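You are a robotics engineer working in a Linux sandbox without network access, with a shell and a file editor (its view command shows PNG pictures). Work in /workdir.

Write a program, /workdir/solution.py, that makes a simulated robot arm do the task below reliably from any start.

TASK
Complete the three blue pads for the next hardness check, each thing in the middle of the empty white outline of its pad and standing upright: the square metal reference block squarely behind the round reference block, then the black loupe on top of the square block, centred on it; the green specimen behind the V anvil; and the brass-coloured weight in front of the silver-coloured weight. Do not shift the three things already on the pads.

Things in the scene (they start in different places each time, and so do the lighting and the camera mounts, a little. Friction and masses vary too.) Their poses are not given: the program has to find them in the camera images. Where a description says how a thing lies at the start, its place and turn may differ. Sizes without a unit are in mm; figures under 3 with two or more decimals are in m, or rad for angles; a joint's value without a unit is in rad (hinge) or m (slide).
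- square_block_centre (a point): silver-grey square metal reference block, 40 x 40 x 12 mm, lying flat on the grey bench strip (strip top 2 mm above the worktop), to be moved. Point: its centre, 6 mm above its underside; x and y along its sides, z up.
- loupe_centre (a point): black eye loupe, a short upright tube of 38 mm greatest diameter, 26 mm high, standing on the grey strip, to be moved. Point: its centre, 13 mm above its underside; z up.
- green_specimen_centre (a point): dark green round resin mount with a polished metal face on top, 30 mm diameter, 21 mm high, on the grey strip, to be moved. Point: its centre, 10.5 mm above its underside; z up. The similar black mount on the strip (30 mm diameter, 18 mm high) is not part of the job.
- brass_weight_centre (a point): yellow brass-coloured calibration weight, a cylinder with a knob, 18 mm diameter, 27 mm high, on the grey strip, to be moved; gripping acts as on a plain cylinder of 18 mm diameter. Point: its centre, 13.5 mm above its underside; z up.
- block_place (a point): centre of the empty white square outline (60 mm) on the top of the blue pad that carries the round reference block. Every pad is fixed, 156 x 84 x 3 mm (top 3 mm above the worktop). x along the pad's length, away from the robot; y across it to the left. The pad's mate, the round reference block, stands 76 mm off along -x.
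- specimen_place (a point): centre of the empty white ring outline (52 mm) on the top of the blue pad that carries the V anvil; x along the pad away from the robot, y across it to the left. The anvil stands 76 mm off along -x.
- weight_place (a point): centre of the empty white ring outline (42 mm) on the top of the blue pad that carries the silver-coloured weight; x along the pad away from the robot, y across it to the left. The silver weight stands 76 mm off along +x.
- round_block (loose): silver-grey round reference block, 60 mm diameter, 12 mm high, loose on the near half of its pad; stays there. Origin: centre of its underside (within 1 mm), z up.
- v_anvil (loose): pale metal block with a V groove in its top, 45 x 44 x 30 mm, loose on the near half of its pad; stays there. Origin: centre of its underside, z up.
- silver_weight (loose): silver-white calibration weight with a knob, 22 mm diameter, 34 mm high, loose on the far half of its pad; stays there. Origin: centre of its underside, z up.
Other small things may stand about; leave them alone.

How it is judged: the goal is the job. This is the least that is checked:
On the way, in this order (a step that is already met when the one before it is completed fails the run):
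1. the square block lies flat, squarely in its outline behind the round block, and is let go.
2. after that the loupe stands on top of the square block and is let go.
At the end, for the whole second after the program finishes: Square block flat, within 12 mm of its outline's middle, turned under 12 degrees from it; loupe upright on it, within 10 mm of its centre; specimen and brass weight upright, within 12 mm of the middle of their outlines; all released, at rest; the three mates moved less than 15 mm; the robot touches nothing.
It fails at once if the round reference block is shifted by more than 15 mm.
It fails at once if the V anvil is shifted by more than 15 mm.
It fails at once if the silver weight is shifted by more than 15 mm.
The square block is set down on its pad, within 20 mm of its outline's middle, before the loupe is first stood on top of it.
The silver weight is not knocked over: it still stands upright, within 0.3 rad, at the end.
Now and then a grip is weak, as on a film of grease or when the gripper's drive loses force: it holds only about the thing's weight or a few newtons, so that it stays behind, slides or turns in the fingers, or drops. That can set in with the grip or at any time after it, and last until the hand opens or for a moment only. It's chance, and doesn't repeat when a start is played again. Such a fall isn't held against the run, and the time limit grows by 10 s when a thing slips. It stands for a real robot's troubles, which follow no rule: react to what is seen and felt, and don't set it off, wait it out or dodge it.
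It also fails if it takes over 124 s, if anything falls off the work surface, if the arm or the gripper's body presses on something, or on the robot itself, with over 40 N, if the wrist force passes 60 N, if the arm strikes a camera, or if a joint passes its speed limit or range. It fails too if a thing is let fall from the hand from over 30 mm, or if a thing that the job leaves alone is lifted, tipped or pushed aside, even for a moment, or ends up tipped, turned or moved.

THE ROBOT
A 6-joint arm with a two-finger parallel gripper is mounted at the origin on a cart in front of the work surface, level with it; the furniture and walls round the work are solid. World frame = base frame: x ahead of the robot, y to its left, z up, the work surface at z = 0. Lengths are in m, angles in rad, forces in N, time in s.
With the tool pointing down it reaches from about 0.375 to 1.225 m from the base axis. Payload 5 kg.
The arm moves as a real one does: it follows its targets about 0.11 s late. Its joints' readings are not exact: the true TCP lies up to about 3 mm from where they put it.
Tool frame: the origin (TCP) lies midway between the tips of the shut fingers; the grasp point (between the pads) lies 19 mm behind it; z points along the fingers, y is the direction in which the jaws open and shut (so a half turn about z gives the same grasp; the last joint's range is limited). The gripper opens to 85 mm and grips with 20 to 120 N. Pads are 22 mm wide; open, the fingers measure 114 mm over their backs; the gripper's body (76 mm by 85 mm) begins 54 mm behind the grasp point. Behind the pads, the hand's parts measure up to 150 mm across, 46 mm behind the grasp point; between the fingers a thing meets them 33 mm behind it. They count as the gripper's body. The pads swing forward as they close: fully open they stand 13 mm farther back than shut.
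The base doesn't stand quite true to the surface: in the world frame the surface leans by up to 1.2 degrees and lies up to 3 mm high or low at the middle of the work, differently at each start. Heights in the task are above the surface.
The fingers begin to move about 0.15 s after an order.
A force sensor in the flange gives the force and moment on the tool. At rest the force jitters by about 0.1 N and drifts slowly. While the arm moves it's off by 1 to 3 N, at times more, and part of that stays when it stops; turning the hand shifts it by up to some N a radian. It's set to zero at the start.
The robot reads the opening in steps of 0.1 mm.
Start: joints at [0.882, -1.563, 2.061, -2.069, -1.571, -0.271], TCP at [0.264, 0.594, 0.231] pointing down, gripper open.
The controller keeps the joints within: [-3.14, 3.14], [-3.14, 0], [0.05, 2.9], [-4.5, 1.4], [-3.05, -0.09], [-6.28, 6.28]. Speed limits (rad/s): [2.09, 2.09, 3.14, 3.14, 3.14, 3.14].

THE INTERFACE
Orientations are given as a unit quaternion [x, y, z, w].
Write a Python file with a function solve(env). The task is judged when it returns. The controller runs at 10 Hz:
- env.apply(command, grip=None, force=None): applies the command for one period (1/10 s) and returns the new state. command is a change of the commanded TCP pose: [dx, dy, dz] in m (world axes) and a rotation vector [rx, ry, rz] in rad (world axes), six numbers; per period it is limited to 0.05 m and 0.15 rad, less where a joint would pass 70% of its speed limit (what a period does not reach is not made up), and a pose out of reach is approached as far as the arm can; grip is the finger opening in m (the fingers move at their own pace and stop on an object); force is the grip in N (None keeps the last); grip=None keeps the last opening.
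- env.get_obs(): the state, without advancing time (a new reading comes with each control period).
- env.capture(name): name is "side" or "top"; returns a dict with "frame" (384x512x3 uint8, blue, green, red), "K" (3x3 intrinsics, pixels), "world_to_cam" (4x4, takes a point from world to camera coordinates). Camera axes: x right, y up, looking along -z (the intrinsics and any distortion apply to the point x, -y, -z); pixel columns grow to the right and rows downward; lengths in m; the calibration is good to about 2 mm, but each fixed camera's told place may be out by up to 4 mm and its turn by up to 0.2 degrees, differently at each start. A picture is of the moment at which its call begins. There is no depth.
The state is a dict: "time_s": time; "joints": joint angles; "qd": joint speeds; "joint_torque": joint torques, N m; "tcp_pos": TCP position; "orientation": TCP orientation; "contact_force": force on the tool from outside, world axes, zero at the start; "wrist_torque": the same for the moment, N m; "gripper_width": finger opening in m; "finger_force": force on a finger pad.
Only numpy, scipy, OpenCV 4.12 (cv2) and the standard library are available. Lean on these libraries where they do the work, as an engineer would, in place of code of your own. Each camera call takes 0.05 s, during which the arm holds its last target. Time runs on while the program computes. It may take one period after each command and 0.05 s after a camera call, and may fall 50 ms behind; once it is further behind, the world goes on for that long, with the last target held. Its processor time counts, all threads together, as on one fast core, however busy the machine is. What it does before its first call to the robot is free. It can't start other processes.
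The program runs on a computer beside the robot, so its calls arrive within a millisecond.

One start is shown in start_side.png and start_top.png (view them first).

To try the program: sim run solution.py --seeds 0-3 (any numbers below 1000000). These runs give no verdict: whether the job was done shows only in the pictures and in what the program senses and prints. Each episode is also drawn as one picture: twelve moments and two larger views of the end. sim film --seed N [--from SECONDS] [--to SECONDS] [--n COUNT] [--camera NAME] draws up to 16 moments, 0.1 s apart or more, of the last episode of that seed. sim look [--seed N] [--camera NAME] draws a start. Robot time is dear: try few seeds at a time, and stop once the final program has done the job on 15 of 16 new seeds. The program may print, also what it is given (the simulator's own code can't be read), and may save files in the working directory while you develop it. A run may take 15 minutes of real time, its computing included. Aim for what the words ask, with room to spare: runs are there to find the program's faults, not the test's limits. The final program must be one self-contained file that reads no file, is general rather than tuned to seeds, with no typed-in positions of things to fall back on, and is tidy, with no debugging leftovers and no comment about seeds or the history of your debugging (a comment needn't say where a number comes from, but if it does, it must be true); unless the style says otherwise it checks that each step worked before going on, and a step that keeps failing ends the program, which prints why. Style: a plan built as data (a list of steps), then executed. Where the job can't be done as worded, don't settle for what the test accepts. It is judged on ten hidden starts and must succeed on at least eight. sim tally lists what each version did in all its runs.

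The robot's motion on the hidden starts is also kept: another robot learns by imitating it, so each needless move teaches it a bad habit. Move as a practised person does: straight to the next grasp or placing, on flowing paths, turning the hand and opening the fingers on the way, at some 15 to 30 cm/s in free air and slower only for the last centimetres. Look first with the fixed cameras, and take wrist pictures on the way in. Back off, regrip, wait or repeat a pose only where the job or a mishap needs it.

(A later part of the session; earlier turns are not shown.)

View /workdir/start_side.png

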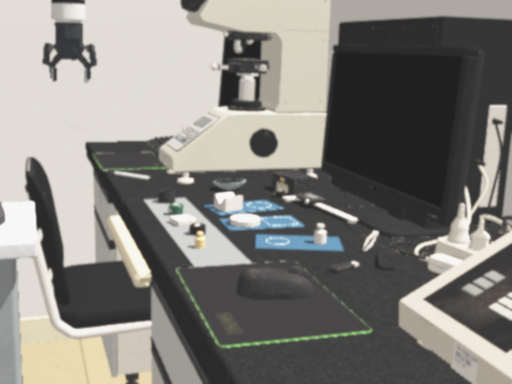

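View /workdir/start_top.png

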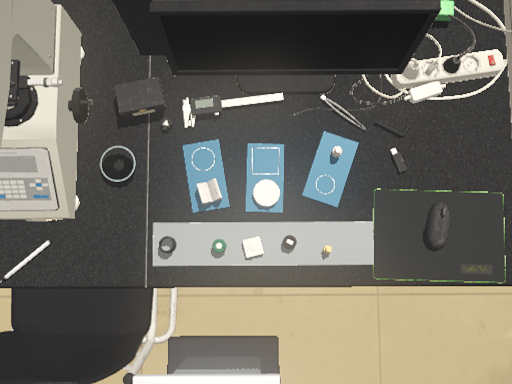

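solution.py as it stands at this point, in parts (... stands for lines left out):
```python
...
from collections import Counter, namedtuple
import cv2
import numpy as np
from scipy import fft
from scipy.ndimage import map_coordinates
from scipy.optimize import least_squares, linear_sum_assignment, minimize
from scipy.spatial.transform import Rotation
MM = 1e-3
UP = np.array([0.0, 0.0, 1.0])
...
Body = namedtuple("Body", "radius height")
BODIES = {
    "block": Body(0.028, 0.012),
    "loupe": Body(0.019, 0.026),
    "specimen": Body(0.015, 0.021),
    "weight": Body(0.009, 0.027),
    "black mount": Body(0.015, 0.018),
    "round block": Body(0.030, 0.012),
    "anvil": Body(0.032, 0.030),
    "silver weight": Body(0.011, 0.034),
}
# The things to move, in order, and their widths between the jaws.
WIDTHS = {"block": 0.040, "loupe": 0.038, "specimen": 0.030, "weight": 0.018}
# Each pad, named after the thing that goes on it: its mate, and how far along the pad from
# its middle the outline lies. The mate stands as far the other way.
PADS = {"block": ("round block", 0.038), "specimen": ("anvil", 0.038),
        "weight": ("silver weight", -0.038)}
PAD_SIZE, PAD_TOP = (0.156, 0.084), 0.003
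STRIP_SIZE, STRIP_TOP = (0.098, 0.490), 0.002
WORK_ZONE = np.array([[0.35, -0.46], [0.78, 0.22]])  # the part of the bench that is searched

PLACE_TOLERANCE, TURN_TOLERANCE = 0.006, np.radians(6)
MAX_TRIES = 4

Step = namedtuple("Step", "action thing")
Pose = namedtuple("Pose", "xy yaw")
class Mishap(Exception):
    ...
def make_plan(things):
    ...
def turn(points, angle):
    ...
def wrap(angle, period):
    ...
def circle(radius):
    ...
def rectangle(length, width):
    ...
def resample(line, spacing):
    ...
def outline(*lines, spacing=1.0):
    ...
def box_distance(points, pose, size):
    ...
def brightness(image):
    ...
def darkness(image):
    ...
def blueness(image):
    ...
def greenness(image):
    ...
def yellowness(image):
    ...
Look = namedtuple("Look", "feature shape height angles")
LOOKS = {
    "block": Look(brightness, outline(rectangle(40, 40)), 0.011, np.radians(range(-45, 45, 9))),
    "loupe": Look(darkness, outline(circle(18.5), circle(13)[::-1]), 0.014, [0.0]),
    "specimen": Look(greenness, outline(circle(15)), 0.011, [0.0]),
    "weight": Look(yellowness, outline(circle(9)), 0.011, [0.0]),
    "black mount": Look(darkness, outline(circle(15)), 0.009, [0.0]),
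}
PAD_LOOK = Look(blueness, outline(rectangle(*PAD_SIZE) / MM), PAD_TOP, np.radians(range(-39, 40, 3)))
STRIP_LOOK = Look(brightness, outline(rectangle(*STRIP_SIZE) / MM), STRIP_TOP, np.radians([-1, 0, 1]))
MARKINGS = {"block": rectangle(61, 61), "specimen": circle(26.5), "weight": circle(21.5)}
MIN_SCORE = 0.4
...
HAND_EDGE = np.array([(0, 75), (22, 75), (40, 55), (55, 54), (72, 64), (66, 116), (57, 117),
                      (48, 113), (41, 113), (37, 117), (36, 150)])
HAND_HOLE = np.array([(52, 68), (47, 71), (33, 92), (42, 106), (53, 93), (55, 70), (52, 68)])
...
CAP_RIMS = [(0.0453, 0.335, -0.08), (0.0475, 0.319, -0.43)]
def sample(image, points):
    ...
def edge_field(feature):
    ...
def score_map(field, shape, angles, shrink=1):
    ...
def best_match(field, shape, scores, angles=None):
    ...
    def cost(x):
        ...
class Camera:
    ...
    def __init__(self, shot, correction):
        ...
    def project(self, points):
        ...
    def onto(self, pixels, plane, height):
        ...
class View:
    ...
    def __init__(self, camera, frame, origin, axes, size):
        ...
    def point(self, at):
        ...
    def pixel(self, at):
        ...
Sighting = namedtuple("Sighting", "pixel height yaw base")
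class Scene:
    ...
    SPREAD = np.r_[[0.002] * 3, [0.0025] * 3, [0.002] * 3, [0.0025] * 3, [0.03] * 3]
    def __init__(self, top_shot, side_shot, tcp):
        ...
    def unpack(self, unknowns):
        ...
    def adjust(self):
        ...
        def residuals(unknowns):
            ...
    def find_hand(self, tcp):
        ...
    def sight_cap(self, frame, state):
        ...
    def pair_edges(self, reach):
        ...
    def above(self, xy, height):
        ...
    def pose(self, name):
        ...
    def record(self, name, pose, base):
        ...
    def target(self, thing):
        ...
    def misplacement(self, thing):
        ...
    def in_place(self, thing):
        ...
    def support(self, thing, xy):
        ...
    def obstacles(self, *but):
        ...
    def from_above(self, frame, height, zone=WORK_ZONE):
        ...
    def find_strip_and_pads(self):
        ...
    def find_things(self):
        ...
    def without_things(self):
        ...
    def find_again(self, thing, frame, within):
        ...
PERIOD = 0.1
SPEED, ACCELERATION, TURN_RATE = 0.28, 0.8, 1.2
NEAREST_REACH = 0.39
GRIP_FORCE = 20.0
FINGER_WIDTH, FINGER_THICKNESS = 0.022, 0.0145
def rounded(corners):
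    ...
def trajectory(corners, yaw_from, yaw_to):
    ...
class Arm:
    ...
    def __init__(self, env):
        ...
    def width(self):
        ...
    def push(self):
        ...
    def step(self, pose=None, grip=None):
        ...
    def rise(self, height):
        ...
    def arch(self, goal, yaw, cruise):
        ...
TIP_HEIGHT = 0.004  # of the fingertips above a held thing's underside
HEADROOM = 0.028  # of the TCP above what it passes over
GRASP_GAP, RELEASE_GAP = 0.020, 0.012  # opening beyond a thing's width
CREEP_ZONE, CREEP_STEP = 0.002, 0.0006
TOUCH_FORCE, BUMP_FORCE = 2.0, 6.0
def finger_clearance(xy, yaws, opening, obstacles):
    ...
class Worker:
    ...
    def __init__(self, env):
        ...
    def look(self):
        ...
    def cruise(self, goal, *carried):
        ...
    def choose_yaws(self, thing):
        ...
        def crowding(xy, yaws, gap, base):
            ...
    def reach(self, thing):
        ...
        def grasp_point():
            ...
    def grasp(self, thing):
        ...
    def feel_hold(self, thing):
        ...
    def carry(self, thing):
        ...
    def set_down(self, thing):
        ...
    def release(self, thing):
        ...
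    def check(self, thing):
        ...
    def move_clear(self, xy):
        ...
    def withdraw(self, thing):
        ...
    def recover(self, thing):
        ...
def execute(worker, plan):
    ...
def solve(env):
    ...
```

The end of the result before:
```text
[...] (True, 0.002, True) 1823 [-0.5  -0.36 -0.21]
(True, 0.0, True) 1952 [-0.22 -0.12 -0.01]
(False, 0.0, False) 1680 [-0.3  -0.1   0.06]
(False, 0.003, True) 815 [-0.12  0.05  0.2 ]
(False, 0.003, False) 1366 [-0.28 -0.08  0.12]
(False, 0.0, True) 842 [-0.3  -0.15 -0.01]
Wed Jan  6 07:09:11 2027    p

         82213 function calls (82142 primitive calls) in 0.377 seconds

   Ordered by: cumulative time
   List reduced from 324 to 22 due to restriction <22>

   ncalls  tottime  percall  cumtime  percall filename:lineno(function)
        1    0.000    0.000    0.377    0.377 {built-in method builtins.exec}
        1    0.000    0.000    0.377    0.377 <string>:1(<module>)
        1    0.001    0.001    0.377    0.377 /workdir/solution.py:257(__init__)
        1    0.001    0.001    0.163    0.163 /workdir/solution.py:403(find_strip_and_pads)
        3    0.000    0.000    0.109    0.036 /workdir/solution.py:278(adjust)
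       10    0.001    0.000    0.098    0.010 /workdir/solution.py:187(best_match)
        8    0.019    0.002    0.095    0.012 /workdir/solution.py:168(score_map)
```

```bash
cd /workdir; sed -i 's/(0.098, 0.490)/(0.100, 0.490)/' solution.py; OMP_NUM_THREADS=1 python3 tv.py > o.txt; tail -6 o.txt; python3 - <<'E'
import re,numpy as np
r=[[float(x) for x in re.search(r'lean \[\s*(\S+)\s+(\S+?)\s*\] z (\S+).*strip \[\s*(\S+)\s+(\S+?)\s*\]',l).groups()] for l in open('o.txt') if 'lean' in l]
print(np.mean(r,0),np.std(r,0))
E
mkdir -p logs; cat > dev.py <<'E'
import numpy as np, pickle, os, time, types
S=types.ModuleType('S'); exec(compile(open('/workdir/solution.py').read(),'solution.py','exec'),S.__dict__)
class Wrap:
    def __init__(s,env): s.env=env;s.log=[];s.shots=[];s.tag=None;s.hook=None
    def get_obs(s): return s.env.get_obs()
    def apply(s,c,grip=None,force=None):
        if s.hook: c,grip,force=s.hook(s,c,grip,force)
        o=s.env.apply(c,grip,force);s.log.append((s.tag,c,grip,o));return o
    def capture(s,n):
        r=s.env.capture(n);s.shots.append((s.tag,n,r,s.log[-1][3] if s.log else s.env.get_obs()));return r
def run(env,hook=None,after=None):
    w=Wrap(env);w.hook=hook;W=[]
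    for a in 'reach grasp carry set_down release check withdraw recover'.split():
        def mk(a,f):
            def g(self,t):
                w.tag=(a,t);W[:]=[self];r=f(self,t)
                if a=='set_down':
                    tg,b=self.scene.target(t);print('  down',t,'w %.1f'%(self.held_width*1e3),'dz %.1f'%((self.arm.state['tcp_pos'][2]-self.scene.above(tg.xy,b+S.TIP_HEIGHT)[2])*1e3),'F %.1f'%(self.arm.push-self.free_push),'t %.1f'%self.arm.state['time_s'])
                return r
            return g
        setattr(S.Worker,a,mk(a,getattr(S.Worker,a)))
    try:
        S.solve(w)
        if after: after(w,W[0])
    finally:
        n='/workdir/logs/%d_%d.pkl'%(time.time(),os.getpid());pickle.dump((w.log,w.shots),open(n,'wb'));print(n)
def solve(env): run(env)
E
sim run dev.py --seeds 0-1
```

```text
(True, 0.002, True) 1833 [-1.16 -0.95 -0.73]
(True, 0.0, True) 1944 [-0.26 -0.15 -0.05]
(False, 0.0, False) 1680 [-0.29 -0.08  0.09]
(False, 0.003, True) 815 [-0.11  0.05  0.22]
(False, 0.003, False) 1362 [-0.28 -0.06  0.15]
(False, 0.0, True) 842 [-0.08  0.04  0.17]
[-3.67187500e-01 -5.00000000e-02  5.62500000e-02  4.35081562e+02
 -1.23947813e+02] [0.52097405 0.56511061 1.96515545 1.32529504 2.65691754]
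seed 0: ran (23.73 s, 0.18 s of it while the program computed)
  peaks (forces smoothed over 0.04 s; joint_speed as a share of its limit): {'wrist_N': 15.04, 'joint_speed': 0.32}
  printed:
      down block w 39.4 dz 0.5 F 14.7 t 6.6
    block placed, 0.8 mm off its place, turned 0.2 degrees
      down loupe w 36.0 dz 0.4 F 10.6 t 11.1
    loupe placed, 0.6 mm off its place
      down specimen w 29.0 dz 0.2 F 2.0 t 16.3
    specimen placed, 1.2 mm off its place
      down weight w 17.0 dz 0.4 F 11.9 t 20.7
    weight placed, 1.0 mm off its place
    All three pads are complete.
    /workdir/logs/1799219463_2406.pkl
seed 1: ran (24.41 s, 0.16 s of it while the program computed)
  peaks (forces smoothed over 0.04 s; joint_speed as a share of its limit): {'wrist_N': 32.21, 'joint_speed': 0.34}
  printed:
      down block w 39.2 dz 0.3 F 11.0 t 6.7
    block placed, 0.5 mm off its place, turned 0.3 degrees
      down loupe w 35.9 dz 0.3 F 6.8 t 11.1
    loupe placed, 1.6 mm off its place
      down specimen w 29.1 dz 0.2 F 7.7 t 16.5
    specimen placed, 0.6 mm off its place
      down weight w 17.0 dz 2.9 F 31.5 t 21.4
    weight placed, 0.7 mm off its place
    All three pads are complete.
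    /workdir/logs/1799219475_2407.pkl
seed 0 drawn, picture: /workdir/pics/film_38_0.png
seed 1 drawn, picture: /workdir/pics/film_38_1.png
2 run
```

```bash
cd /workdir; sed -i 's/(0.100, 0.490)/(0.097, 0.490)/' solution.py; cat > st.py <<'E'
import re,numpy as np
r=[[float(x) for x in re.search(r'lean \[\s*(\S+)\s+(\S+?)\s*\] z (\S+).*strip \[\s*(\S+)\s+(\S+?)\s*\]',l).groups()] for l in open('o.txt') if 'lean' in l]
print(np.mean(r,0).round(2),np.std(r,0).round(2))
E
OMP_NUM_THREADS=1 python3 tv.py > o.txt; tail -6 o.txt; python3 st.py
cat > lg.py <<'E'
import pickle,sys,glob,numpy as np
np.set_printoptions(precision=1,suppress=True,linewidth=200)
f=sys.argv[1]; f=sorted(glob.glob('logs/*'))[int(f)] if len(f)<5 else f
L,_=pickle.load(open(f,'rb'));a,b=map(float,sys.argv[2:4])
for t,c,g,o in L:
    if a<=o['time_s']<=b: print('%.2f'%o['time_s'],*t,'v %.0f'%(np.linalg.norm(c[:3])*1e4),'w %.2f'%(c[5]*10),g and round(g*1e3),o['tcp_pos']*1e3,o['contact_force'],'%.1f %.1f'%(o['gripper_width']*1e3,o['finger_force']))
E
python3 lg.py 1 0 25
```

View /workdir/pics/film_38_1.png

```text
(True, 0.002, True) 1827 [-0.25 -0.13  0.01]
(True, 0.0, True) 1920 [-0.14 -0.04  0.06]
(False, 0.0, False) 1681 [-0.28 -0.1   0.07]
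(False, 0.003, True) 805 [-0.17 -0.    0.13]
(False, 0.003, False) 1377 [-0.3  -0.1   0.08]
(False, 0.0, True) 843 [-0.35 -0.19 -0.04]
[-1.8000e-01 -5.0000e-02  2.1000e-01  4.3427e+02 -1.2508e+02] [0.51 0.56 1.93 1.15 2.58]
0.36 reach block v 38 w -0.02 60 [264.  593.3 231.2] [ 0.3  0.6 -0. ] 85.4 0.0
0.46 reach block v 115 w -0.06 60 [265.2 588.8 230.3] [-0.5  1.2  0.2] 79.8 0.0
0.56 reach block v 191 w -0.10 60 [268.  577.7 227.9] [0.3 2.  1. ] 66.2 0.0
0.66 reach block v 261 w -0.16 60 [272.6 559.6 224.1] [ 0.4  1.6 -0.2] 60.0 0.0
0.76 reach block v 274 w -0.19 60 [278.6 536.  219.1] [-0.3  1.3 -1.1] 60.0 0.0
0.86 reach block v 274 w -0.21 60 [285.  510.3 213.7] [-1.   0.7 -0.6] 60.0 0.0
0.96 reach block v 274 w -0.23 60 [291.4 484.3 208.1] [ 0.4  0.3 -0.7] 60.0 0.0
1.06 reach block v 274 w -0.24 60 [297.9 458.3 202.6] [-0.9 -0.2  0.3] 60.0 0.0
1.16 reach block v 274 w -0.26 60 [304.4 432.2 197.1] [-1.1 -0.2 -0.6] 60.0 0.0
1.26 reach block v 274 w -0.27 60 [310.9 406.2 191.5] [-0.3  1.  -0.1] 60.0 0.0
1.36 reach block v 274 w -0.28 60 [317.3 380.2 186. ] [-0.4  0.5  0.4] 60.0 0.0
1.46 reach block v 274 w -0.29 60 [323.8 354.1 180.4] [-0.4  1.2 -0.6] 60.0 0.0
1.56 reach block v 274 w -0.30 60 [330.3 328.1 174.9] [-1.   0.3  0.3] 60.0 0.0
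1.66 reach block v 274 w -0.31 60 [336.7 302.1 169.3] [-0.9  0.9 -0.9] 60.0 0.0
1.76 reach block v 274 w -0.31 60 [343.2 276.  163.8] [-1.7 -0.2  0.1] 60.0 0.0
1.86 reach block v 274 w -0.31 60 [349.7 250.  158.2] [-1.4  0.5  1.7] 60.0 0.0
1.96 reach block v 274 w -0.32 60 [356.2 224.  152.7] [-1.2 -0.  -0.1] 60.0 0.0
2.06 reach block v 274 w -0.32 60 [362.6 198.  147.1] [-2.1 -0.1 -0.3] 60.0 0.0
2.16 reach block v 274 w -0.32 60 [369.1 172.  141.6] [-1.1  0.3 -0.7] 60.0 0.0
2.26 reach block v 274 w -0.31 60 [375.5 146.  136. ] [-0.7  0.7 -0. ] 60.0 0.0
2.36 reach block v 274 w -0.31 60 [381.9 120.  130.5] [-1.6 -0.1  0.5] 60.0 0.0
2.46 reach block v 274 w -0.30 60 [387.7  93.8 124.9] [-2.1 -0.4 -0.2] 60.0 0.0
2.56 reach block v 274 w -0.30 60 [392.8  67.4 119.4] [-1.7  0.7 -0.6] 60.0 0.0
2.66 reach block v 274 w -0.29 60 [397.1  41.  113.8] [-1.8 -0.3  0.6] 60.0 0.0
2.76 reach block v 274 w -0.28 60 [400.8  14.4 108.3] [-2.5 -0.5  1.3] 60.0 0.0
2.86 reach block v 274 w -0.26 60 [404.  -12.2 102.8] [-1.7  0.1 -0.8] 60.0 0.0
2.96 reach block v 274 w -0.25 60 [407.2 -38.8  97.2] [-3.1 -0.6  0.3] 60.0 0.0
3.06 reach block v 274 w -0.23 60 [410.4 -65.4  91.7] [-2.6 -0.7 -0.2] 60.0 0.0
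3.21 reach block v 292 w -0.22 60 [413.7 -96.1  85.6] [-1.7  1.3 -1.2] 60.0 0.0
3.31 reach block v 289 w -0.20 60 [ 416.8 -121.2   81.5] [-2.9  1.  -0.1] 60.0 0.0
3.41 reach block v 252 w -0.16 60 [ 419.9 -148.1   76.3] [-1.8 -0.6  0.5] 60.0 0.0
3.51 reach block v 209 w -0.12 60 [ 422.7 -172.2   70.4] [-3.5 -0.3  0.6] 60.0 0.0
3.61 reach block v 180 w -0.08 60 [ 425.  -191.6   62.6] [-2.7 -0.6 -0.4] 60.0 0.0
3.71 reach block v 152 w -0.04 60 [ 426.6 -206.    52.4] [-2.4 -0.7  0. ] 60.0 0.0
3.81 reach block v 125 w -0.02 60 [ 427.6 -214.9   40.4] [-3.1 -0.9  0. ] 60.0 0.0
3.91 reach block v 85 w -0.00 None [ 427.9 -218.8   29. ] [-3.3 -0.8  0.2] 60.0 0.0
4.01 reach block v 58 w 0.00 None [ 427.9 -219.8   20.4] [-3.3 -0.  -0.6] 60.0 0.0
4.11 reach block v 39 w 0.00 None [ 427.9 -219.9   14.4] [-1.9 -0.1 -0.4] 60.0 0.0
4.21 reach block v 19 w 0.00 None [ 427.9 -219.9   10.6] [-2.6 -0.9 -0.4] 60.0 0.0
4.31 grasp block v 0 w 0.00 0.0 [ 427.9 -219.9    8.6] [-2.8 -0.5  0.1] 60.0 0.0
4.41 grasp block v 0 w 0.00 0.0 [ 427.9 -219.9    8.3] [-3.3 -0.4  0.3] 54.1 0.0
4.51 grasp block v 0 w 0.00 0.0 [ 428.  -220.     8.2] [-6.1  2.  15.9] 39.4 13.0
4.61 grasp block v 0 w 0.00 0.0 [ 428.1 -220.1    8.3] [-4.1  0.7  3.9] 39.2 19.6
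4.71 carry block v 39 w 0.00 None [ 427.9 -219.9    9. ] [-3.  -0.6 -2.7] 39.2 20.4
4.81 carry block v 112 w -0.01 None [ 428.  -219.6   13.6] [-2.8 -0.4 -2.7] 39.2 20.4
4.91 carry block v 131 w -0.05 None [ 430.1 -218.5   23.1] [-3.9 -1.2 -2.6] 39.2 20.4
5.01 carry block v 164 w -0.11 None [ 437.1 -214.8   33. ] [-4.1 -1.  -1.4] 39.2 20.4
5.11 carry block v 222 w -0.21 None [ 450.  -207.6   40.1] [-4.  -1.1 -1. ] 39.2 20.4
5.21 carry block v 272 w -0.32 None [ 468.7 -197.2   43.9] [-3.6 -0.9 -1.4] 39.2 20.4
5.31 carry block v 276 w -0.37 None [ 491.3 -184.4   45.1] [-3.8 -0.5 -1.6] 39.2 20.4
5.41 carry block v 276 w -0.38 None [ 515.  -170.8   45.3] [-4.3 -1.3 -2.5] 39.2 20.4
5.51 carry block v 276 w -0.37 None [ 538.9 -157.2   45.3] [-3.5 -0.5 -1.5] 39.2 20.4
5.61 carry block v 272 w -0.33 None [ 562.8 -143.6   45.2] [-3.6 -0.2 -2. ] 39.2 20.4
5.71 carry block v 229 w -0.23 None [ 585.7 -130.5   44.6] [-3.6 -0.6 -2.7] 39.2 20.4
5.81 carry block v 178 w -0.14 None [ 605.2 -119.4   41.6] [-3.8 -0.3 -1.5] 39.2 20.4
5.91 carry block v 127 w -0.06 None [ 619.3 -111.2   35.3] [-3.4  0.9 -1.4] 39.2 20.4
6.01 carry block v 86 w -0.02 None [ 627.2 -106.5   27. ] [-3.2  0.2 -1.6] 39.2 20.4
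6.11 carry block v 58 w -0.00 None [ 630.2 -104.7   19.2] [-3.9  0.5 -2. ] 39.2 20.4
6.21 carry block v 39 w 0.00 None [ 630.9 -104.2   13.2] [-4.1  0.  -1.3] 39.2 20.4
6.31 carry block v 19 w 0.00 None [ 630.9 -104.1    9.2] [-4.  -0.2 -1.8] 39.2 20.4
6.41 set_down block v 6 w 0.00 None [ 631.  -104.1    7.2] [-4.3 -0.3 -1.3] 39.2 20.4
6.51 set_down block v 6 w 0.00 None [ 631.  -104.1    6.3] [-3.3 -0.4 -1.4] 39.2 20.4
6.61 set_down block v 6 w 0.00 None [ 631.1 -104.1    5.7] [-3.5 -0.  -1.5] 39.2 20.4
6.71 set_down block v 6 w 0.00 None [ 631.3 -104.2    5.4] [-6.3  1.3  9.5] 39.2 21.4
6.81 release block v 7 w 0.00 51 [ 631.6 -104.3    5.3] [-5.5  1.4  9. ] 39.2 21.4
6.91 release block v 0 w 0.00 None [ 631.3 -104.2    5.4] [-3.9 -0.1  0.4] 45.1 0.0
7.01 release block v 0 w 0.00 None [ 631.2 -104.2    5.4] [-3.3 -0.3  0.4] 51.2 0.0
7.11 reach loupe v 39 w 0.00 None [ 631.1 -104.2    6.1] [-3.9  0.4 -0. ] 51.2 0.0
7.21 reach loupe v 117 w 0.00 None [ 630.9 -104.1   10.9] [-4.3 -0.6 -1.3] 51.2 0.0
7.31 reach loupe v 152 w 0.00 None [ 630.1 -104.2   21.7] [-3.8 -0.3 -0.2] 51.2 0.0
7.41 reach loupe v 145 w 0.00 None [ 626.  -104.3   35.1] [-3.3 -0.7  0.5] 51.2 0.0
7.51 reach loupe v 169 w 0.00 None [ 616.5 -104.4   46. ] [-2.9 -1.   0.9] 51.2 0.0
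7.61 reach loupe v 202 w 0.00 58 [ 601.5 -104.5   53.3] [-3.  -0.1 -0.2] 51.2 0.0
7.71 reach loupe v 256 w 0.00 58 [ 581.4 -104.6   56.9] [-2.4 -0.2  0.9] 56.8 0.0
7.81 reach loupe v 276 w 0.00 58 [ 556.5 -104.7   57.9] [-3.4  0.1  0.8] 58.0 0.0
7.91 reach loupe v 267 w 0.00 58 [ 529.5 -104.7   58. ] [-3.9 -0.5  0.3] 58.0 0.0
8.01 reach loupe v 221 w 0.00 58 [ 503.7 -104.6   57.4] [-4.4  0.3  0.6] 58.0 0.0
8.11 reach loupe v 173 w 0.00 58 [ 482.1 -104.5   54.5] [-4.  -0.1  0.6] 58.0 0.0
8.21 reach loupe v 147 w 0.00 58 [ 465.8 -104.5   48.4] [-4.2  0.6 -0.2] 58.0 0.0
8.31 reach loupe v 127 w 0.00 58 [ 454.9 -104.4   39. ] [-4.6  0.2  0.5] 58.0 0.0
8.41 reach loupe v 87 w 0.00 None [ 449.3 -104.3   28.5] [-3.9  0.2  0. ] 58.0 0.0
8.51 reach loupe v 59 w 0.00 None [ 447.4 -104.4   20.1] [-3.8 -0.4  0.2] 58.0 0.0
8.61 reach loupe v 40 w 0.00 None [ 447.  -104.3   14.1] [-3.9  0.4 -0. ] 58.0 0.0
8.71 reach loupe v 19 w 0.00 None [ 446.9 -104.3   10.1] [-3.8 -0.5  0.1] 58.0 0.0
8.86 grasp loupe v 0 w 0.00 0.0 [ 446.9 -104.3    7.9] [-4.1 -0.2  0.4] 58.0 0.0
8.96 grasp loupe v 0 w 0.00 0.0 [ 447.  -104.3    7.7] [-4.2  0.   0.3] 52.1 0.0
9.06 grasp loupe v 0 w 0.00 0.0 [ 447.  -104.3    7.7] [-4.4  1.1  1.5] 37.4 2.3
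9.16 grasp loupe v 0 w 0.00 0.0 [ 447.1 -104.4    7.9] [-4.9  0.5  5.6] 35.9 19.4
9.26 carry loupe v 37 w 0.00 None [ 447.  -104.3    8.6] [-4.   0.  -0.4] 35.9 20.0
9.36 carry loupe v 109 w 0.00 None [ 447.  -104.2   13. ] [-4.1 -0.8 -1.5] 35.9 20.0
9.46 carry loupe v 128 w 0.00 None [ 449.2 -104.2   22.2] [-4.5  0.1 -1.6] 35.9 20.0
9.56 carry loupe v 156 w 0.00 None [ 456.7 -104.3   32.1] [-4.4  0.   0. ] 35.9 20.0
9.66 carry loupe v 210 w 0.00 None [ 470.6 -104.5   39.3] [-5.  -0.7  0.1] 35.9 20.0
9.76 carry loupe v 261 w 0.00 None [ 491.  -104.7   43.5] [-4.9 -0.5  0.3] 35.9 20.0
9.86 carry loupe v 270 w 0.00 None [ 516.  -104.8   44.9] [-4.1 -0.6 -0.3] 35.9 20.0
9.96 carry loupe v 270 w 0.00 None [ 542.6 -104.9   45.1] [-4.5 -0.5 -0.8] 35.9 20.0
10.06 carry loupe v 249 w 0.00 None [ 569.2 -104.9   44.9] [-3.4  0.3  0. ] 35.9 20.0
10.16 carry loupe v 178 w 0.00 None [ 592.9 -104.9   43.6] [-3.5 -0.9  0.4] 35.9 20.0
10.26 carry loupe v 121 w 0.00 None [ 610.5 -104.8   40.5] [-2.7 -0.4  0.7] 35.9 20.0
10.36 carry loupe v 81 w 0.00 None [ 621.8 -104.8   35.8] [-2.8 -0.3  0. ] 35.9 20.0
10.46 carry loupe v 55 w 0.00 None [ 627.7 -104.7   30.3] [-3.   0.1  0.2] 35.9 20.0
10.56 carry loupe v 38 w 0.00 None [ 629.7 -104.6   25. ] [-3.7 -0.4 -0.8] 35.9 20.0
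10.66 carry loupe v 18 w 0.00 None [ 630.  -104.6   21.3] [-3.8 -0.3 -0.1] 35.9 20.0
10.76 set_down loupe v 6 w 0.00 None [ 630.1 -104.6   19.3] [-4.  -0.4 -0.5] 35.9 20.0
10.86 set_down loupe v 6 w 0.00 None [ 630.1 -104.6   18.4] [-3.3  0.   0.1] 35.9 20.0
10.96 set_down loupe v 6 w 0.00 None [ 630.1 -104.6   17.8] [-3.3  0.1  0. ] 35.9 20.0
11.06 set_down loupe v 6 w 0.00 None [ 630.2 -104.7   17.3] [-5.4  0.7  6.9] 35.9 20.6
11.16 release loupe v 7 w 0.00 48 [ 630.4 -104.8   17.3] [-5.7  1.   7.9] 35.9 20.7
11.26 release loupe v 0 w 0.00 None [ 630.3 -104.7   17.3] [-3.5 -0.2  0.3] 41.8 0.0
11.36 release loupe v 0 w 0.00 None [ 630.2 -104.6   17.3] [-3.5 -0.4  0.3] 47.9 0.0
11.46 reach specimen v 40 w 0.00 None [ 630.1 -104.6   18.1] [-3.6 -0.4 -0.3] 47.9 0.0
11.56 reach specimen v 119 w 0.00 None [ 629.9 -104.5   22.9] [-3.9 -0.1 -1.3] 47.9 0.0
11.66 reach specimen v 148 w 0.00 None [ 629.3 -104.3   33.9] [-3.6 -1.1 -0.7] 47.9 0.0
11.76 reach specimen v 145 w 0.00 None [ 626.1 -102.6   47.2] [-2.5 -0.7  0. ] 47.9 0.0
11.86 reach specimen v 163 w 0.00 None [618.2 -98.5  58.4] [-3.  -0.7  0.6] 47.9 0.0
11.96 reach specimen v 197 w 0.00 50 [605.5 -92.   66. ] [-2.3 -0.8  1.1] 47.9 0.0
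12.06 reach specimen v 254 w 0.00 50 [588.1 -83.   70. ] [-2.5 -0.5  0.8] 49.9 0.0
12.16 reach specimen v 279 w 0.00 50 [566.  -71.7  71.1] [-2.6 -0.2 -0.4] 50.0 0.0
12.26 reach specimen v 279 w 0.00 50 [541.6 -59.2  71.3] [-3.5  0.4  0.2] 50.0 0.0
12.36 reach specimen v 276 w 0.00 50 [516.9 -46.4  71.3] [-3.3 -0.3 -0.1] 50.0 0.0
12.46 reach specimen v 233 w 0.00 50 [493.1 -34.2  70.9] [-3.8  0.2  0.8] 50.0 0.0
12.56 reach specimen v 184 w 0.00 50 [472.8 -23.8  68.6] [-3.6 -0.1  0.9] 50.0 0.0
12.66 reach specimen v 149 w 0.00 50 [457.2 -15.8  63. ] [-4.4 -0.1  1.2] 50.0 0.0
12.76 reach specimen v 145 w 0.00 50 [446.6 -10.3  53.9] [-5.  -0.1  1.5] 50.0 0.0
12.86 reach specimen v 133 w 0.00 None [440.6  -7.3  41.8] [-4.6  0.3  0.4] 50.0 0.0
12.96 reach specimen v 89 w 0.00 None [438.5  -6.2  29.7] [-3.5  0.2  0.4] 50.0 0.0
13.06 reach specimen v 60 w 0.00 None [438.1  -6.   20.7] [-4.1  0.1 -0.1] 50.0 0.0
13.16 reach specimen v 40 w 0.00 None [438.   -6.   14.4] [-4.5 -0.4  0.2] 50.0 0.0
13.26 reach specimen v 20 w 0.00 None [438.   -6.   10.4] [-3.5  0.4  0. ] 50.0 0.0
13.41 grasp specimen v 0 w 0.00 0.0 [438.   -6.    8.1] [-3.6 -0.5  0.3] 50.0 0.0
13.51 grasp specimen v 0 w 0.00 0.0 [438.  -6.   8.] [-3.6 -0.   0.9] 44.2 0.0
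13.61 grasp specimen v 0 w 0.00 0.0 [438.1  -6.    8. ] [-4.9  3.9  8.5] 29.4 11.0
13.71 grasp specimen v 0 w 0.00 0.0 [438.2  -6.1   8.1] [-4.3  0.2  3.9] 29.1 19.8
13.81 carry specimen v 39 w 0.00 None [438.   -6.    8.8] [-3.3 -0.4 -1.1] 29.0 19.8
13.91 carry specimen v 118 w 0.00 None [437.8  -5.9  13.6] [-3.7 -0.5 -2.1] 29.0 19.8
14.01 carry specimen v 154 w 0.00 None [438.2  -6.6  24.5] [-3.5 -0.3 -1.6] 29.0 19.8
14.11 carry specimen v 144 w 0.00 None [440.2  -9.8  38. ] [-3.8 -0.  -0.3] 29.0 19.8
14.21 carry specimen v 156 w 0.00 None [444.7 -17.3  49.4] [-4.1  0.6  0.1] 29.0 19.8
14.31 carry specimen v 196 w 0.00 None [451.5 -29.1  57.1] [-4.1  0.7 -0.1] 29.0 19.8
14.41 carry specimen v 243 w 0.00 None [461.1 -45.6  61.3] [-4.2  1.5  0. ] 29.0 19.8
14.51 carry specimen v 278 w 0.00 None [473.  -66.3  62.8] [-4.   1.3 -1.2] 29.0 19.8
14.61 carry specimen v 278 w 0.00 None [486.4 -89.7  63. ] [-3.8  0.4 -0.4] 29.0 19.8
14.71 carry specimen v 278 w 0.00 None [ 500.2 -113.7   63.1] [-3.6  0.5 -0.4] 29.0 19.8
14.81 carry specimen v 278 w 0.00 None [ 514.  -137.9   63. ] [-3.8  0.1 -1.2] 29.0 19.8
14.91 carry specimen v 278 w 0.00 None [ 527.8 -162.    63. ] [-4.2 -0.1  0.1] 29.0 19.8
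15.01 carry specimen v 278 w 0.00 None [ 541.6 -186.2   63. ] [-4.1 -0.8 -0.1] 29.0 19.8
15.11 carry specimen v 278 w 0.00 None [ 555.4 -210.3   63. ] [-4.  -0.9 -0.3] 29.0 19.8
15.21 carry specimen v 278 w 0.00 None [ 569.2 -234.5   63. ] [-4.6 -0.5 -1.4] 29.0 19.8
15.31 carry specimen v 258 w 0.00 None [ 582.8 -258.2   62.9] [-4.1  0.2 -1.4] 29.0 19.8
15.41 carry specimen v 203 w 0.00 None [ 595.3 -280.    62. ] [-3.  -0.6  0.3] 29.0 19.8
15.51 carry specimen v 170 w 0.00 None [ 605.3 -297.6   58.4] [-3.5 -0.  -0.2] 29.0 19.8
15.61 carry specimen v 145 w 0.00 None [ 612.8 -310.7   51. ] [-3.6 -0.7 -0.3] 29.0 19.8
15.71 carry specimen v 130 w 0.00 None [ 617.4 -318.9   40.4] [-4.  -0.8 -0.5] 29.0 19.8
15.81 carry specimen v 88 w 0.00 None [ 619.3 -322.3   28.9] [-3.2 -0.2 -1.2] 29.0 19.8
15.91 carry specimen v 59 w 0.00 None [ 619.7 -323.1   19.9] [-3.9  0.4 -1. ] 29.0 19.8
16.01 carry specimen v 40 w 0.00 None [ 619.7 -323.2   13.7] [-3.9 -0.8 -0.1] 29.0 19.8
16.11 carry specimen v 19 w 0.00 None [ 619.8 -323.2    9.7] [-4.  -1.1 -0.4] 29.0 19.8
16.21 set_down specimen v 6 w 0.00 None [ 619.8 -323.2    7.7] [-4.  -0.5 -0.5] 29.0 19.8
16.31 set_down specimen v 6 w 0.00 None [ 619.8 -323.2    6.8] [-3.9 -0.  -0.2] 29.0 19.8
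16.41 set_down specimen v 6 w 0.00 None [ 619.8 -323.3    6.2] [-4.1 -0.5  0.1] 29.0 19.8
16.51 set_down specimen v 6 w 0.00 None [ 619.9 -323.3    5.7] [-5.5  0.8  7.2] 29.0 20.4
16.61 release specimen v 6 w 0.00 41 [ 620.1 -323.5    5.7] [-5.3  1.1  7.1] 29.0 20.4
16.71 release specimen v 0 w 0.00 None [ 620.  -323.4    5.7] [-4.1 -0.1  0.3] 35.0 0.0
16.81 release specimen v 0 w 0.00 None [ 619.9 -323.3    5.7] [-4.2 -0.1  0.6] 41.1 0.0
16.91 reach weight v 38 w 0.00 None [ 619.8 -323.2    6.4] [-3.9 -0.6 -0.6] 41.1 0.0
17.01 reach weight v 115 w 0.00 None [ 619.7 -323.1   11.1] [-3.7 -0.4 -1.1] 41.1 0.0
17.11 reach weight v 159 w 0.00 None [ 619.2 -323.1   21.9] [-3.6 -0.1 -0.9] 41.1 0.0
17.21 reach weight v 142 w 0.00 None [ 616.5 -322.6   36.1] [-3.4  0.3 -0.4] 41.1 0.0
17.31 reach weight v 151 w 0.00 None [ 609.  -321.    47.9] [-2.2 -0.5 -0.8] 41.1 0.0
17.41 reach weight v 187 w 0.00 38 [ 596.6 -318.3   56.2] [-3.2 -0.9  0. ] 41.1 0.0
17.51 reach weight v 235 w 0.00 38 [ 578.8 -314.3   60.9] [-2.6 -0.8 -0.4] 38.2 0.0
17.61 reach weight v 273 w 0.00 38 [ 556.1 -309.2   62.6] [-4.1 -0.4  0.1] 38.0 0.0
17.71 reach weight v 246 w 0.00 38 [ 530.8 -303.4   62.7] [-3.2  0.8 -0.3] 38.0 0.0
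17.81 reach weight v 200 w 0.00 38 [ 507.6 -298.1   61.5] [-4.  -0.4  0.3] 38.0 0.0
17.91 reach weight v 159 w 0.00 38 [ 488.7 -293.7   57.4] [-4.  -0.   0.3] 38.0 0.0
18.01 reach weight v 143 w 0.00 38 [ 475.  -290.5   50. ] [-4.2  0.1  0.4] 38.0 0.0
18.11 reach weight v 124 w 0.00 38 [ 466.4 -288.5   39.3] [-3.5 -0.1  0.7] 38.0 0.0
18.21 reach weight v 85 w 0.00 None [ 462.5 -287.5   28.4] [-4.3 -0.2 -0.2] 38.0 0.0
18.31 reach weight v 58 w 0.00 None [ 461.6 -287.3   19.9] [-3.8 -0.6 -0.2] 38.0 0.0
18.41 reach weight v 39 w 0.00 None [ 461.4 -287.3   13.9] [-3.4 -0.6  0.1] 38.0 0.0
18.51 reach weight v 19 w 0.00 None [ 461.4 -287.2   10. ] [-4.2 -0.2 -0. ] 38.0 0.0
18.66 grasp weight v 0 w 0.00 0.0 [ 461.4 -287.3    7.8] [-3.5 -0.3  0.2] 38.0 0.0
18.76 grasp weight v 0 w 0.00 0.0 [ 461.4 -287.3    7.7] [-3.4 -0.8  0.1] 32.1 0.0
18.86 grasp weight v 0 w 0.00 0.0 [ 461.5 -287.3    7.7] [-3.4  0.7  4.7] 17.3 12.2
18.96 grasp weight v 0 w 0.00 0.0 [ 461.5 -287.4    7.7] [-3.3 -0.5  2. ] 17.0 21.4
19.06 carry weight v 38 w 0.00 None [ 461.4 -287.2    8.4] [-3.7 -0.5 -1.3] 17.0 21.2
19.16 carry weight v 112 w 0.00 None [ 461.3 -287.1   13. ] [-4.3 -0.6 -2. ] 17.0 21.2
19.26 carry weight v 158 w 0.00 None [ 461.5 -286.6   23.6] [-3.2 -1.3 -2. ] 17.0 21.2
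19.36 carry weight v 141 w 0.00 None [ 462.6 -283.5   37.4] [-3.5 -1.  -1. ] 17.0 21.2
19.46 carry weight v 157 w 0.00 None [ 464.9 -275.6   48.9] [-3.4 -1.7 -0. ] 17.0 21.2
19.56 carry weight v 195 w 0.00 None [ 468.5 -262.5   56.9] [-3.8 -1.5 -0.3] 17.0 21.2
19.66 carry weight v 236 w 0.00 None [ 473.5 -244.3   61.3] [-4.9 -1.4  0.2] 17.0 21.2
19.76 carry weight v 271 w 0.00 None [ 479.5 -221.7   62.7] [-3.4 -1.2 -0.2] 17.0 21.2
19.86 carry weight v 271 w 0.00 None [ 486.4 -196.3   62.9] [-3.9 -1.  -1.2] 17.0 21.2
19.96 carry weight v 271 w 0.00 None [ 493.3 -170.2   62.9] [-4.  -0.2 -0.4] 17.0 21.2
20.06 carry weight v 271 w 0.00 None [ 500.4 -144.1   62.9] [-5.3 -0.1 -0.2] 17.0 21.2
20.16 carry weight v 271 w 0.00 None [ 507.4 -117.9   62.9] [-4.1  0.   0.2] 17.7 4.1
20.26 carry weight v 271 w 0.00 None [514.5 -91.7  62.9] [-3.2 -0.2 -0.8] 16.9 23.8
20.36 carry weight v 271 w 0.00 None [521.5 -65.6  62.9] [-4.5 -0.3 -0.5] 16.9 23.8
20.46 carry weight v 243 w 0.00 None [528.4 -40.   62.7] [-3.1 -0.4 -1.4] 16.9 23.8
20.56 carry weight v 197 w 0.00 None [534.5 -17.1  61.5] [-4.  -0.4 -0.3] 16.9 23.8
20.66 carry weight v 157 w 0.00 None [539.5   1.4  57.6] [-3.8 -0.7 -0.2] 16.9 23.8
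20.76 carry weight v 141 w 0.00 None [543.1  14.9  50.3] [-3.9 -0.5  0. ] 16.9 23.8
20.86 carry weight v 121 w 0.00 None [545.3  23.5  39.9] [-3.7 -0.1 -0.7] 16.9 23.8
20.96 carry weight v 83 w 0.00 None [546.1  27.2  29.1] [-3.6  0.2 -0.9] 16.9 23.8
21.06 carry weight v 56 w 0.00 None [546.3  28.2  20.7] [-4.  -0.7 -0.2] 16.9 23.8
21.16 carry weight v 38 w 0.00 None [546.3  28.4  14.9] [-3.3 -0.1 -0.9] 16.9 23.8
21.26 carry weight v 19 w 0.00 None [546.3  28.4  11. ] [-3.9  0.3 -0.7] 16.9 23.8
21.36 set_down weight v 6 w 0.00 None [547.2  28.2   9.7] [-10.2   1.7  30.8] 16.9 26.7
21.46 release weight v 15 w 0.00 29 [547.7  28.    9.8] [-8.7  1.2 24.8] 16.9 26.1
21.56 release weight v 0 w 0.00 None [546.9  28.2   9.8] [-3.6 -0.2  0.4] 22.7 0.0
21.66 release weight v 0 w 0.00 None [546.5  28.3   9.7] [-3.6 -0.2  0.3] 29.0 0.0
21.76 withdraw weight v 38 w 0.00 None [546.4  28.4  10.5] [-3.4 -0.1  0.1] 29.0 0.0
21.86 withdraw weight v 114 w 0.00 None [546.2  28.4  15.1] [-4.2 -0.  -0.6] 29.0 0.0
21.96 withdraw weight v 165 w 0.00 None [546.   28.3  26. ] [-3.9 -0.1 -1.6] 29.0 0.0
22.06 withdraw weight v 143 w 0.00 None [544.   28.2  40.6] [-2.5 -0.4 -0. ] 29.0 0.0
22.16 withdraw weight v 153 w 0.00 None [537.3  28.2  53.3] [-2.4 -0.   0.1] 29.0 0.0
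22.26 withdraw weight v 185 w 0.00 None [525.1  28.2  62.4] [-1.9  0.1  0.4] 29.0 0.0
22.36 withdraw weight v 229 w 0.00 None [507.5  28.1  67.8] [-2.8 -0.6  0.4] 29.0 0.0
22.46 withdraw weight v 250 w 0.00 None [485.2  28.1  70. ] [-2.1 -0.9  0.2] 29.0 0.0
22.56 withdraw weight v 184 w 0.00 None [462.   28.2  70.2] [-3.5 -0.3  0.6] 29.0 0.0
22.66 withdraw weight v 124 w 0.00 None [443.6  28.3  70.1] [-3.9 -0.7  0.4] 29.0 0.0
22.76 withdraw weight v 84 w 0.00 None [430.8  28.4  70.1] [-3.7 -0.8  0.6] 29.0 0.0
22.86 withdraw weight v 57 w 0.00 None [422.1  28.4  70. ] [-3.3  0.4  0.7] 29.0 0.0
22.96 withdraw weight v 39 w 0.00 None [416.3  28.3  70.1] [-3.7  0.2  0.5] 29.0 0.0
23.06 withdraw weight v 19 w 0.00 None [412.3  28.4  70. ] [-4.   0.4  0.1] 29.0 0.0
```

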